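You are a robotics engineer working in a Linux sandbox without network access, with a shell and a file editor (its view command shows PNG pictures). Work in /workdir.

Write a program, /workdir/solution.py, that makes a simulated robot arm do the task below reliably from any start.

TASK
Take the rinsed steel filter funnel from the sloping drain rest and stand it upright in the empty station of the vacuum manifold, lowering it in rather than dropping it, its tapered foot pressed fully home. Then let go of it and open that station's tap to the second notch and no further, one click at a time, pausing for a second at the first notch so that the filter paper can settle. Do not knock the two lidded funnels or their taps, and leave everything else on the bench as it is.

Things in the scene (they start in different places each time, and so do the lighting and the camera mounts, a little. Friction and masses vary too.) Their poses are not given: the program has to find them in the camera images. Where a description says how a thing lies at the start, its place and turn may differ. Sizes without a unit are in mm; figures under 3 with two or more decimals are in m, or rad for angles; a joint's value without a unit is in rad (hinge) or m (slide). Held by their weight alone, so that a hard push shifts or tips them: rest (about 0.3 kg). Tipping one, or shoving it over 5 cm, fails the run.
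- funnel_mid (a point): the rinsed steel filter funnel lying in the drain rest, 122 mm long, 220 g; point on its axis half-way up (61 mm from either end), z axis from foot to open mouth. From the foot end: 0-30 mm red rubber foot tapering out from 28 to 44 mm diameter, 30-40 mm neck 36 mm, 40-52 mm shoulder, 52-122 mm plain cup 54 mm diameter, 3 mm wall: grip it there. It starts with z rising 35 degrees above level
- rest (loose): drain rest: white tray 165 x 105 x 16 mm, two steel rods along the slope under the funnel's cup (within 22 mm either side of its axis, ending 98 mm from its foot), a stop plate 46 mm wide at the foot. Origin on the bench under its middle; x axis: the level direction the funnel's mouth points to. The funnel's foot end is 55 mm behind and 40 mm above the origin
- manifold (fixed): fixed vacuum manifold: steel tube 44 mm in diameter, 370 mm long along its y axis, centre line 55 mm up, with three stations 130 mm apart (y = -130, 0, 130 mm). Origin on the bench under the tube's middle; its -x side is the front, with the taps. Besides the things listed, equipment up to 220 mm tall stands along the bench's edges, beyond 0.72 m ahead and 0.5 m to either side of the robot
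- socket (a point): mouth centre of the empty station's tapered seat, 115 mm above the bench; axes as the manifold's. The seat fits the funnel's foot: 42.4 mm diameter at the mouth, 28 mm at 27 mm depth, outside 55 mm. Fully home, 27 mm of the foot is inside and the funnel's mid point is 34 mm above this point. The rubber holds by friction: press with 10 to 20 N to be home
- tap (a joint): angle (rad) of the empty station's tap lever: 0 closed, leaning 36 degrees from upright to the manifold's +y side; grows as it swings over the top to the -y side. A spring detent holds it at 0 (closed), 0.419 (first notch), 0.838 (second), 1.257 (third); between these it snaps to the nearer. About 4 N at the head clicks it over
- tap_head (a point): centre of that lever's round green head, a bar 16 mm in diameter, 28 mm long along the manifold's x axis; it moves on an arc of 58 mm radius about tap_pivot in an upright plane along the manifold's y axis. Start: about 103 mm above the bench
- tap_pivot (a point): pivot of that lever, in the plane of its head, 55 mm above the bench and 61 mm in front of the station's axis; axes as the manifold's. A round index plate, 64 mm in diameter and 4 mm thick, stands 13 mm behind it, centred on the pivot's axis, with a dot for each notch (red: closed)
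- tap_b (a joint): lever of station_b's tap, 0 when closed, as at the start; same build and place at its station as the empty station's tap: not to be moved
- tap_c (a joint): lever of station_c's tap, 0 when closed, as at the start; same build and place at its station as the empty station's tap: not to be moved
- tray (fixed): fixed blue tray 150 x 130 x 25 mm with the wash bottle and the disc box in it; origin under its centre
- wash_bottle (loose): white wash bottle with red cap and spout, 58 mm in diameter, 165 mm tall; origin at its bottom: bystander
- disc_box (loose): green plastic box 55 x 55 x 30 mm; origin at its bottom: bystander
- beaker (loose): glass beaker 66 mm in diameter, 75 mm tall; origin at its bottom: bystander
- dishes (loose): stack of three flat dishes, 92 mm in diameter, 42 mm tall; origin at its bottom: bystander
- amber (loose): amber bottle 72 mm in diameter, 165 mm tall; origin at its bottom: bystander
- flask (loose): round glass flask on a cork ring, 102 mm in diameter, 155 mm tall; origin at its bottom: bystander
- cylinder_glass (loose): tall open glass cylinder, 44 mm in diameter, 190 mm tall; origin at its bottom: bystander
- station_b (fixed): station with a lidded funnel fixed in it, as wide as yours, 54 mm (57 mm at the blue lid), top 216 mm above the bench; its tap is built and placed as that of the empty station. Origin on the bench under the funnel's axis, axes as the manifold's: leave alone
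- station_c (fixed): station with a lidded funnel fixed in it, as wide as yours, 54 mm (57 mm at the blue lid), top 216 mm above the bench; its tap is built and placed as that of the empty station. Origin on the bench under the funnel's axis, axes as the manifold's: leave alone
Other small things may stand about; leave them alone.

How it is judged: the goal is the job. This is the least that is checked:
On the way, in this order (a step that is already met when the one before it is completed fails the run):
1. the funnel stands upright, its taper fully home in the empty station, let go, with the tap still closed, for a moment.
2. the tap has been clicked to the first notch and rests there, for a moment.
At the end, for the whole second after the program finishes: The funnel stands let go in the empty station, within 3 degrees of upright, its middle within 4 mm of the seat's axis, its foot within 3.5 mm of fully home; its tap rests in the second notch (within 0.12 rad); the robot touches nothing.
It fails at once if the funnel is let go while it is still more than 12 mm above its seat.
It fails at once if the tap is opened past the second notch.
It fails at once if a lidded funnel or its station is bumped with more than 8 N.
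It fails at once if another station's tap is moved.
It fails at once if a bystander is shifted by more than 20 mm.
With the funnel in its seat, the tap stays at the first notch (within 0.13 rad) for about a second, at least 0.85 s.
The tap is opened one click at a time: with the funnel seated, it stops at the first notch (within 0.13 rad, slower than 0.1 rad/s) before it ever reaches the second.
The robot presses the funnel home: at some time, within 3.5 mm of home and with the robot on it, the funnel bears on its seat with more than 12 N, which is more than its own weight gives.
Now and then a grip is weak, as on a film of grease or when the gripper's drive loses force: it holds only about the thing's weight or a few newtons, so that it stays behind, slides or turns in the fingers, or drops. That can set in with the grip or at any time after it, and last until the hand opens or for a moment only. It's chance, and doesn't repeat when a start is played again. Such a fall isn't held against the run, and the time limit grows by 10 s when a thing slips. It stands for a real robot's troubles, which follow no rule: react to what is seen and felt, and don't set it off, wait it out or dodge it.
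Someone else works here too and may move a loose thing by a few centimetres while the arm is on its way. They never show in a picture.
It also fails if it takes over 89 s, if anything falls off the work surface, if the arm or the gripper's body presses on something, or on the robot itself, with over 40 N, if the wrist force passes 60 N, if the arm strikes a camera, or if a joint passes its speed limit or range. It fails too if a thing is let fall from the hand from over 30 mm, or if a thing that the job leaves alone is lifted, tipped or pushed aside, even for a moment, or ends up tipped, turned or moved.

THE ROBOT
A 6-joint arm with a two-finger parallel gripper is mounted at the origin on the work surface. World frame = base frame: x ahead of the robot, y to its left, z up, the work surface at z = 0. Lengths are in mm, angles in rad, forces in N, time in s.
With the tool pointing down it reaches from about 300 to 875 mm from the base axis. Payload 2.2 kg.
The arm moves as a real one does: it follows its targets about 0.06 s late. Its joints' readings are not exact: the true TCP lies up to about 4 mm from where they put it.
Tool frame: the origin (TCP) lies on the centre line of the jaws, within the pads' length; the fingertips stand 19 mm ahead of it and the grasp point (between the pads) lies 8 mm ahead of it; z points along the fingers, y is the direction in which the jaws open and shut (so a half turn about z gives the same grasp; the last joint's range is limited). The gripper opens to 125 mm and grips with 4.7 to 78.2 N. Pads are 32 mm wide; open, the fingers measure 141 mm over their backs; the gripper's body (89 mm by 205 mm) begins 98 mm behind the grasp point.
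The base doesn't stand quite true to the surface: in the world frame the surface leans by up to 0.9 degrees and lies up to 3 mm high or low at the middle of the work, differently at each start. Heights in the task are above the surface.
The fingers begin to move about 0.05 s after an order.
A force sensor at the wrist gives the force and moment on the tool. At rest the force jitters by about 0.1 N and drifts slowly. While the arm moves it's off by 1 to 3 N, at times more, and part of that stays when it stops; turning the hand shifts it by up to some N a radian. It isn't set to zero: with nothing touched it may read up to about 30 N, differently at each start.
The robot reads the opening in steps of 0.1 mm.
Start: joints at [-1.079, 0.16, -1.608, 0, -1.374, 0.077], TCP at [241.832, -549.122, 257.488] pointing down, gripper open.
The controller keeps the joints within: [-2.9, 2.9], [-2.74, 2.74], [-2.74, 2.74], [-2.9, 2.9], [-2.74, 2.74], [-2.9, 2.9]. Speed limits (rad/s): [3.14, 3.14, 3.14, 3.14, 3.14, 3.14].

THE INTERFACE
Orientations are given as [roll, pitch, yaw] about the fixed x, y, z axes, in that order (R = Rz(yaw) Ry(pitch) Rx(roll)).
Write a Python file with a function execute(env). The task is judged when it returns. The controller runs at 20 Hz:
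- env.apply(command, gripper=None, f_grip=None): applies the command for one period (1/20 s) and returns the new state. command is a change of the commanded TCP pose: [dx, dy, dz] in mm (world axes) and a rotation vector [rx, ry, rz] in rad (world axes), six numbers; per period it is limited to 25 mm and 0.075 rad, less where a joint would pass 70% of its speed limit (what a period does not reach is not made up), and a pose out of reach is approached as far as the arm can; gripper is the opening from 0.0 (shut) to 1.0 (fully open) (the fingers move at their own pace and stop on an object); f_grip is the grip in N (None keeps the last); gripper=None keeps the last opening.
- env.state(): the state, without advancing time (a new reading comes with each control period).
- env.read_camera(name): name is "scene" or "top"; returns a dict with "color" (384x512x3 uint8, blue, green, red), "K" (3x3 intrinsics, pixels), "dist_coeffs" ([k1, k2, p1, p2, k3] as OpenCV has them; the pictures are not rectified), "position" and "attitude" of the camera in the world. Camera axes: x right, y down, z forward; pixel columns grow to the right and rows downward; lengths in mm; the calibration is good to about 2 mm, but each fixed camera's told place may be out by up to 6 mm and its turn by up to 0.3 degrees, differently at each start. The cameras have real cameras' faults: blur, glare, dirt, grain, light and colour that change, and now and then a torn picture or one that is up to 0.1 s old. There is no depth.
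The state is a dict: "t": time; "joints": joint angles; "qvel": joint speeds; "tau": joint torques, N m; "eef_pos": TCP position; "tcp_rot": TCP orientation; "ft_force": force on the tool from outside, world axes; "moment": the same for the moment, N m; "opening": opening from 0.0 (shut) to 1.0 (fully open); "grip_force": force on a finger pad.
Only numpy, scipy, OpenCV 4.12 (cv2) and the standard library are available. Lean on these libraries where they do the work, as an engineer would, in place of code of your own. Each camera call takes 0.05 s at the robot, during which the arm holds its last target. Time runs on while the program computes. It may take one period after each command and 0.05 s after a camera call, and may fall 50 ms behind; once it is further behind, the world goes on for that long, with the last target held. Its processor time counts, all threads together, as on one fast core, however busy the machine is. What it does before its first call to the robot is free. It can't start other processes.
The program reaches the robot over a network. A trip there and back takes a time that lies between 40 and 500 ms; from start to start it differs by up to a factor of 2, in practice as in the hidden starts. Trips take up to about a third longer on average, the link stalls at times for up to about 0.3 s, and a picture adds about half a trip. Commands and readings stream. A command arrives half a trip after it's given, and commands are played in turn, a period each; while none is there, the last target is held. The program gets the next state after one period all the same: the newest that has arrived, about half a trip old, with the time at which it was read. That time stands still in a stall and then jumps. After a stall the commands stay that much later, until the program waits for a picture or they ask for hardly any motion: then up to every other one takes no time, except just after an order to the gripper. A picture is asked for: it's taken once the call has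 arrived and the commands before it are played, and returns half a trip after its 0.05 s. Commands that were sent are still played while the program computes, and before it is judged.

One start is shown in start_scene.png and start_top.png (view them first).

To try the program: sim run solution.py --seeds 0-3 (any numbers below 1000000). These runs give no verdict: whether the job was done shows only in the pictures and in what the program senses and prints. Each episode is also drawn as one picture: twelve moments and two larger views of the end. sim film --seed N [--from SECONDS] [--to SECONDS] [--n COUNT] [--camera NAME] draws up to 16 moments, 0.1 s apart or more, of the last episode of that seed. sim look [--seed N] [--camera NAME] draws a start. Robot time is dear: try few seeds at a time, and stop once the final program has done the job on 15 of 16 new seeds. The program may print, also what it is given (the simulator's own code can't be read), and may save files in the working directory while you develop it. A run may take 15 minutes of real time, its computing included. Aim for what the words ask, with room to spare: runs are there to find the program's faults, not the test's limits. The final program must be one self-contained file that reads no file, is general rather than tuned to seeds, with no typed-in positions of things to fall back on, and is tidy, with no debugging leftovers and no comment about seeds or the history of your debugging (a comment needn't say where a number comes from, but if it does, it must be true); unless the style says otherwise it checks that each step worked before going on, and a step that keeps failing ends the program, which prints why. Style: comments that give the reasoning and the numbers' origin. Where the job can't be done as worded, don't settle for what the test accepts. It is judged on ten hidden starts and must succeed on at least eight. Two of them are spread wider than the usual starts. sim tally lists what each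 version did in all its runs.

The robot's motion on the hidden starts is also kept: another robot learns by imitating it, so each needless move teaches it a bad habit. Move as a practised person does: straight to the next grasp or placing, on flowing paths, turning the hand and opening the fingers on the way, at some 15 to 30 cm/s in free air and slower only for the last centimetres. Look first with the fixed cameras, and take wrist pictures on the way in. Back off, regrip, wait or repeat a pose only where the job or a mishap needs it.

View /workdir/start_scene.png

View /workdir/start_top.png

```bash
cd /workdir; ls -la; sim --help; sim run --help; sim look --help; sim film --help; nproc; python3 -V
```

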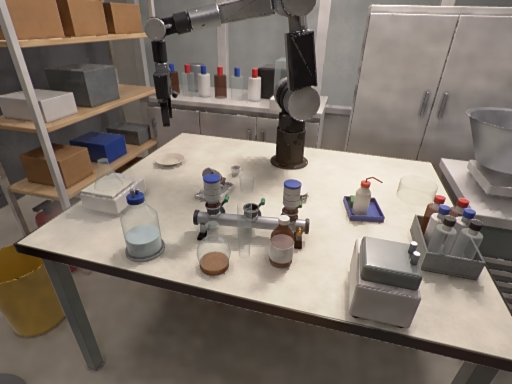

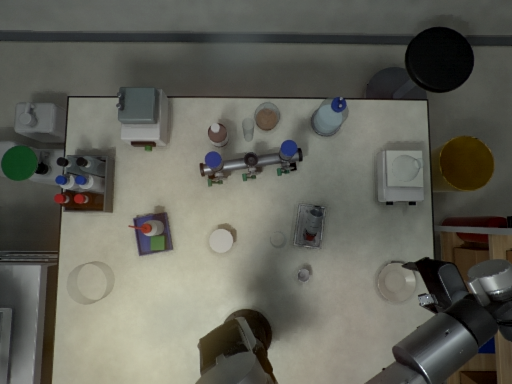

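```text
total 460
drwxr-xr-x  3 agent agent   4096 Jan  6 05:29 .
drwxr-xr-x 23 root  root    4096 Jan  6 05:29 ..
drwxr-xr-x  2 agent agent   4096 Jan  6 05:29 pics
-rw-r--r--  1 agent agent 229361 Jan  1  1970 start_scene.png
-rw-r--r--  1 agent agent 229022 Jan  1  1970 start_top.png
usage: sim [-h] {run,look,film,tally} ...

positional arguments:
  {run,look,film,tally}

options:
  -h, --help            show this help message and exit
usage: sim run [-h] [--seeds SEEDS] [--film] program

positional arguments:
  program

options:
  -h, --help     show this help message and exit
  --seeds SEEDS
  --film
usage: sim look [-h] [--seed SEED] [--camera CAMERA]

options:
  -h, --help       show this help message and exit
  --seed SEED
  --camera CAMERA
usage: sim film [-h] [--seed SEED] [--from START] [--to STOP] [--n N]
                [--camera CAMERA]

options:
  -h, --help       show this help message and exit
  --seed SEED
  --from START
  --to STOP
  --n N
  --camera CAMERA
4
Python 3.13.15
```

```bash
cd /workdir; mkdir -p dev data; python3 -c "
import cv2
a=cv2.imread('start_top.png')[90:310,130:370];b=cv2.imread('start_scene.png')[130:300,130:370]
cv2.imwrite('pics/a.png',cv2.resize(a,None,fx=5,fy=5,interpolation=cv2.INTER_CUBIC));cv2.imwrite('pics/b.png',cv2.resize(b,None,fx=5,fy=5,interpolation=cv2.INTER_CUBIC))"
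cat > dev/grab.py <<'E'
import numpy as np, pickle, time, os
def execute(env):
    s=env.state(); print(s)
    out=[]
    for i in range(3):
        for n in ('top','scene'):
            c=env.read_camera(n); out.append((n,c))
            print(env.state()['t'])
    for n,c in out[:2]: print(n,{k:v for k,v in c.items() if k!='color'})
    k=len([f for f in os.listdir('/workdir/data') if f.startswith('s')])
    pickle.dump(out,open('/workdir/data/s%03d.pkl'%k,'wb'))
E
sim run dev/grab.py --seeds 0; ls data pics; sim tally
```

View /workdir/pics/a.png

View /workdir/pics/b.png

```text
seed 0: ran (2.08 s)
  peaks (forces smoothed over 0.04 s; joint_speed as a share of its limit): {'wrist_N': 0.13, 'joint_speed': 0.0}
  printed:
    {'t': 0.0, 'joints': array([-1.07920385,  0.16012649, -1.61813625,  0.00243311, -1.37395628,
            0.07668903]), 'qvel': array([ 0.0013756 , -0.00036267, -0.00314086, -0.00022526, -0.00243215,
           -0.00065471]), 'tau': array([-2.07436133e-01, -4.37127803e+01,  3.02961552e+01, -1.83746028e+00,
           -3.02663572e-02,  1.25751470e-03]), 'eef_pos': array([ 240.25103325, -544.1544544 ,  251.83501084]), 'tcp_rot': array([-3.14003278,  0.01077812, -1.156373  ]), 'ft_force': array([  5.07531198,   9.89508466, -16.58321834]), 'moment': array([ 0.31263773, -0.01368988,  0.08862867]), 'grip_force': 0.0, 'opening': 1.0001599488163784}
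    0.1083
    0.2417
    0.3667
    0.5
    0.6333
    0.7583
    top {'K': array([[314.064,   0.   , 254.132],
           [  0.   , 313.624, 191.652],
           [  0.   ,   0.   ,   1.   ]]), 'dist_coeffs': array([-0.05533,  0.06123, -0.00026,  0.00124, -0.02078]), 'position': array([ 456.51235908,  -52.75394699, 1231.67055791]), 'attitude': array([-3.04846861,  0.00626042, -1.5781439 ])}
    scene {'K': array([[314.256,   0.   , 257.388],
           [  0.   , 313.776, 194.5  ],
           [  0.   ,   0.   ,   1.   ]]), 'dist_coeffs': array([-0.05363,  0.0599 ,  0.00045,  0.00134, -0.0205 ]), 'position': array([1509.46661944,  205.13453418,  680.91276201]), 'attitude': array([-2.10955498, -0.01577575,  1.82079796])}
1 run
data:
s000.pkl

pics:
a.png
b.png
version 1, dev/grab.py: 1 runs, on seeds 0; peak wrist force 0 N, highest fall 0 mm, largest shift of a thing to be left alone 0 mm
The program as it stands hasn't run.
```

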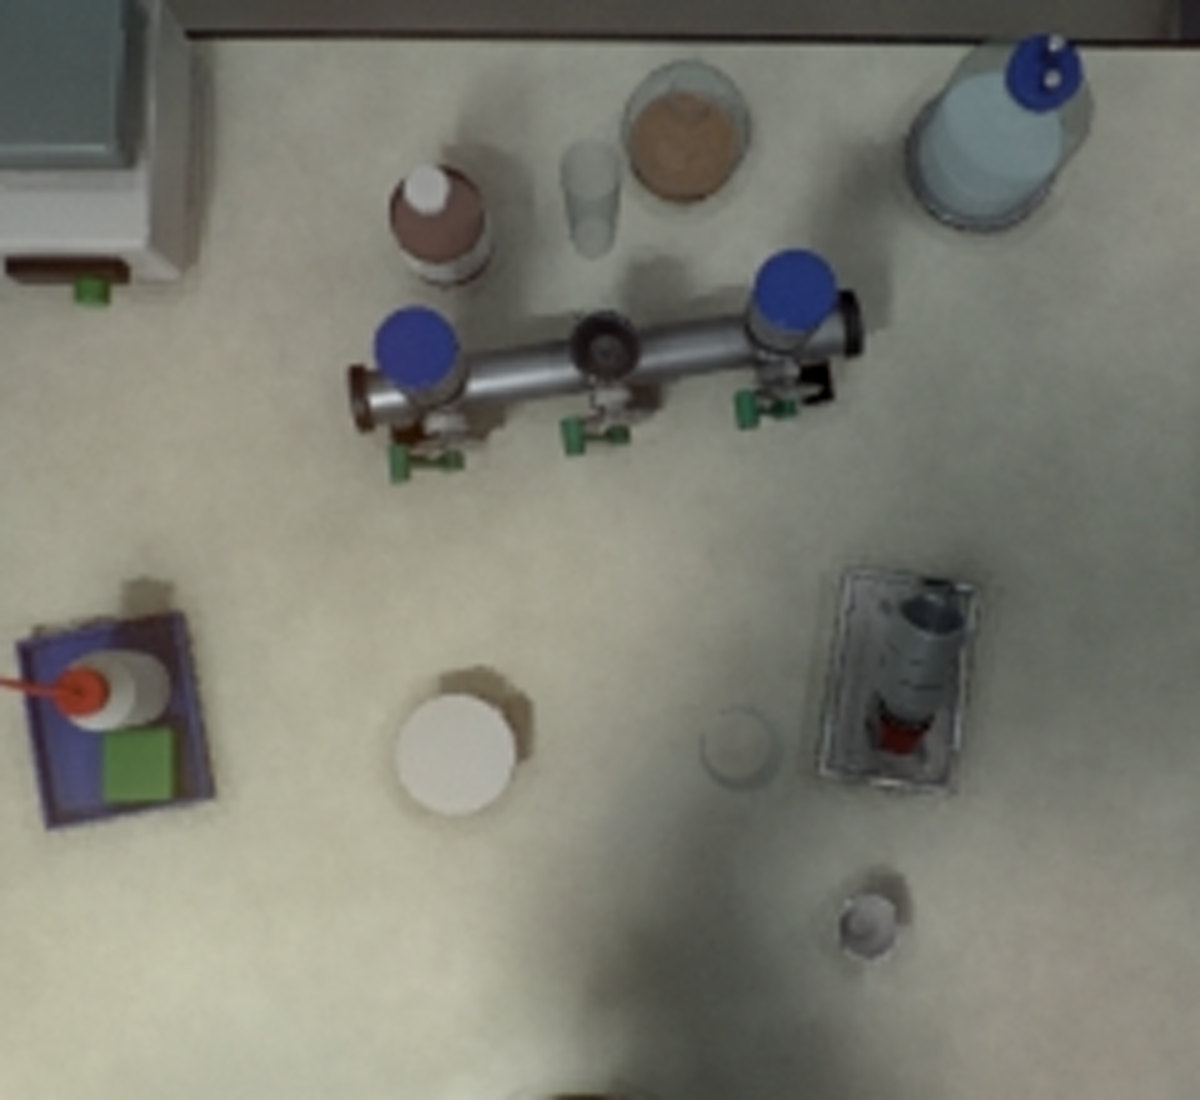

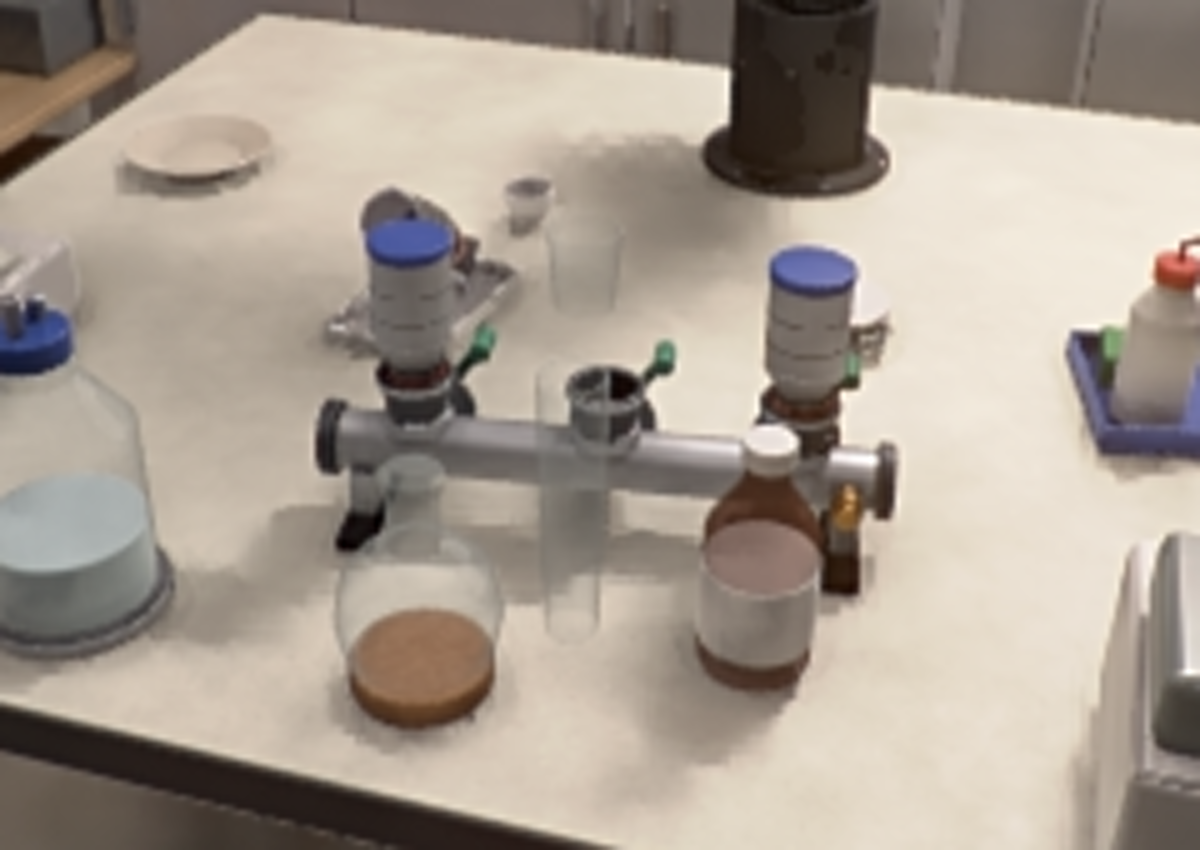

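```bash
cd /workdir; sim look --seed 1; sim look --seed 1 --camera top; ls -la pics; python3 -c "
import cv2,glob
for f in glob.glob('pics/*'): print(f,cv2.imread(f).shape)"
```

```text
picture: /workdir/pics/look_1.png
picture: /workdir/pics/look_2.png
total 2064
drwxr-xr-x 2 agent agent   4096 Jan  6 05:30 .
drwxr-xr-x 5 agent agent   4096 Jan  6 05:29 ..
-rw-r--r-- 1 agent agent 869532 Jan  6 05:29 a.png
-rw-r--r-- 1 agent agent 774704 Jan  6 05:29 b.png
-rw-r--r-- 1 agent agent 230236 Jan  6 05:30 look_1.png
-rw-r--r-- 1 agent agent 218535 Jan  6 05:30 look_2.png
pics/a.png (1100, 1200, 3)
pics/look_1.png (384, 512, 3)
pics/look_2.png (384, 512, 3)
pics/b.png (850, 1200, 3)
```

```bash
cd /workdir; mkdir -p looks; for s in $(seq 1 24); do for c in top scene; do f=$(sim look --seed $s --camera $c | awk '{print $2}'); mv $f looks/${c}_$s.png; done; done
python3 -c "
import cv2,numpy as np
for k in range(2):
  ims=[cv2.resize(cv2.imread(f'looks/top_{s}.png')[80:320,100:400],None,fx=1.6,fy=1.6,interpolation=cv2.INTER_CUBIC) for s in range(1+12*k,13+12*k)]
  cv2.imwrite(f'pics/t{k}.png',np.vstack([np.hstack(ims[i*4:i*4+4]) for i in range(3)]))
ims=[cv2.resize(cv2.imread(f'looks/scene_{s}.png')[100:320,100:400],None,fx=1.6,fy=1.6,interpolation=cv2.INTER_CUBIC) for s in range(1,13)]
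cv2.imwrite(f'pics/s0.png',np.vstack([np.hstack(ims[i*4:i*4+4]) for i in range(3)]))
"
```

View /workdir/pics/t0.png

View /workdir/pics/t1.png

View /workdir/pics/s0.png

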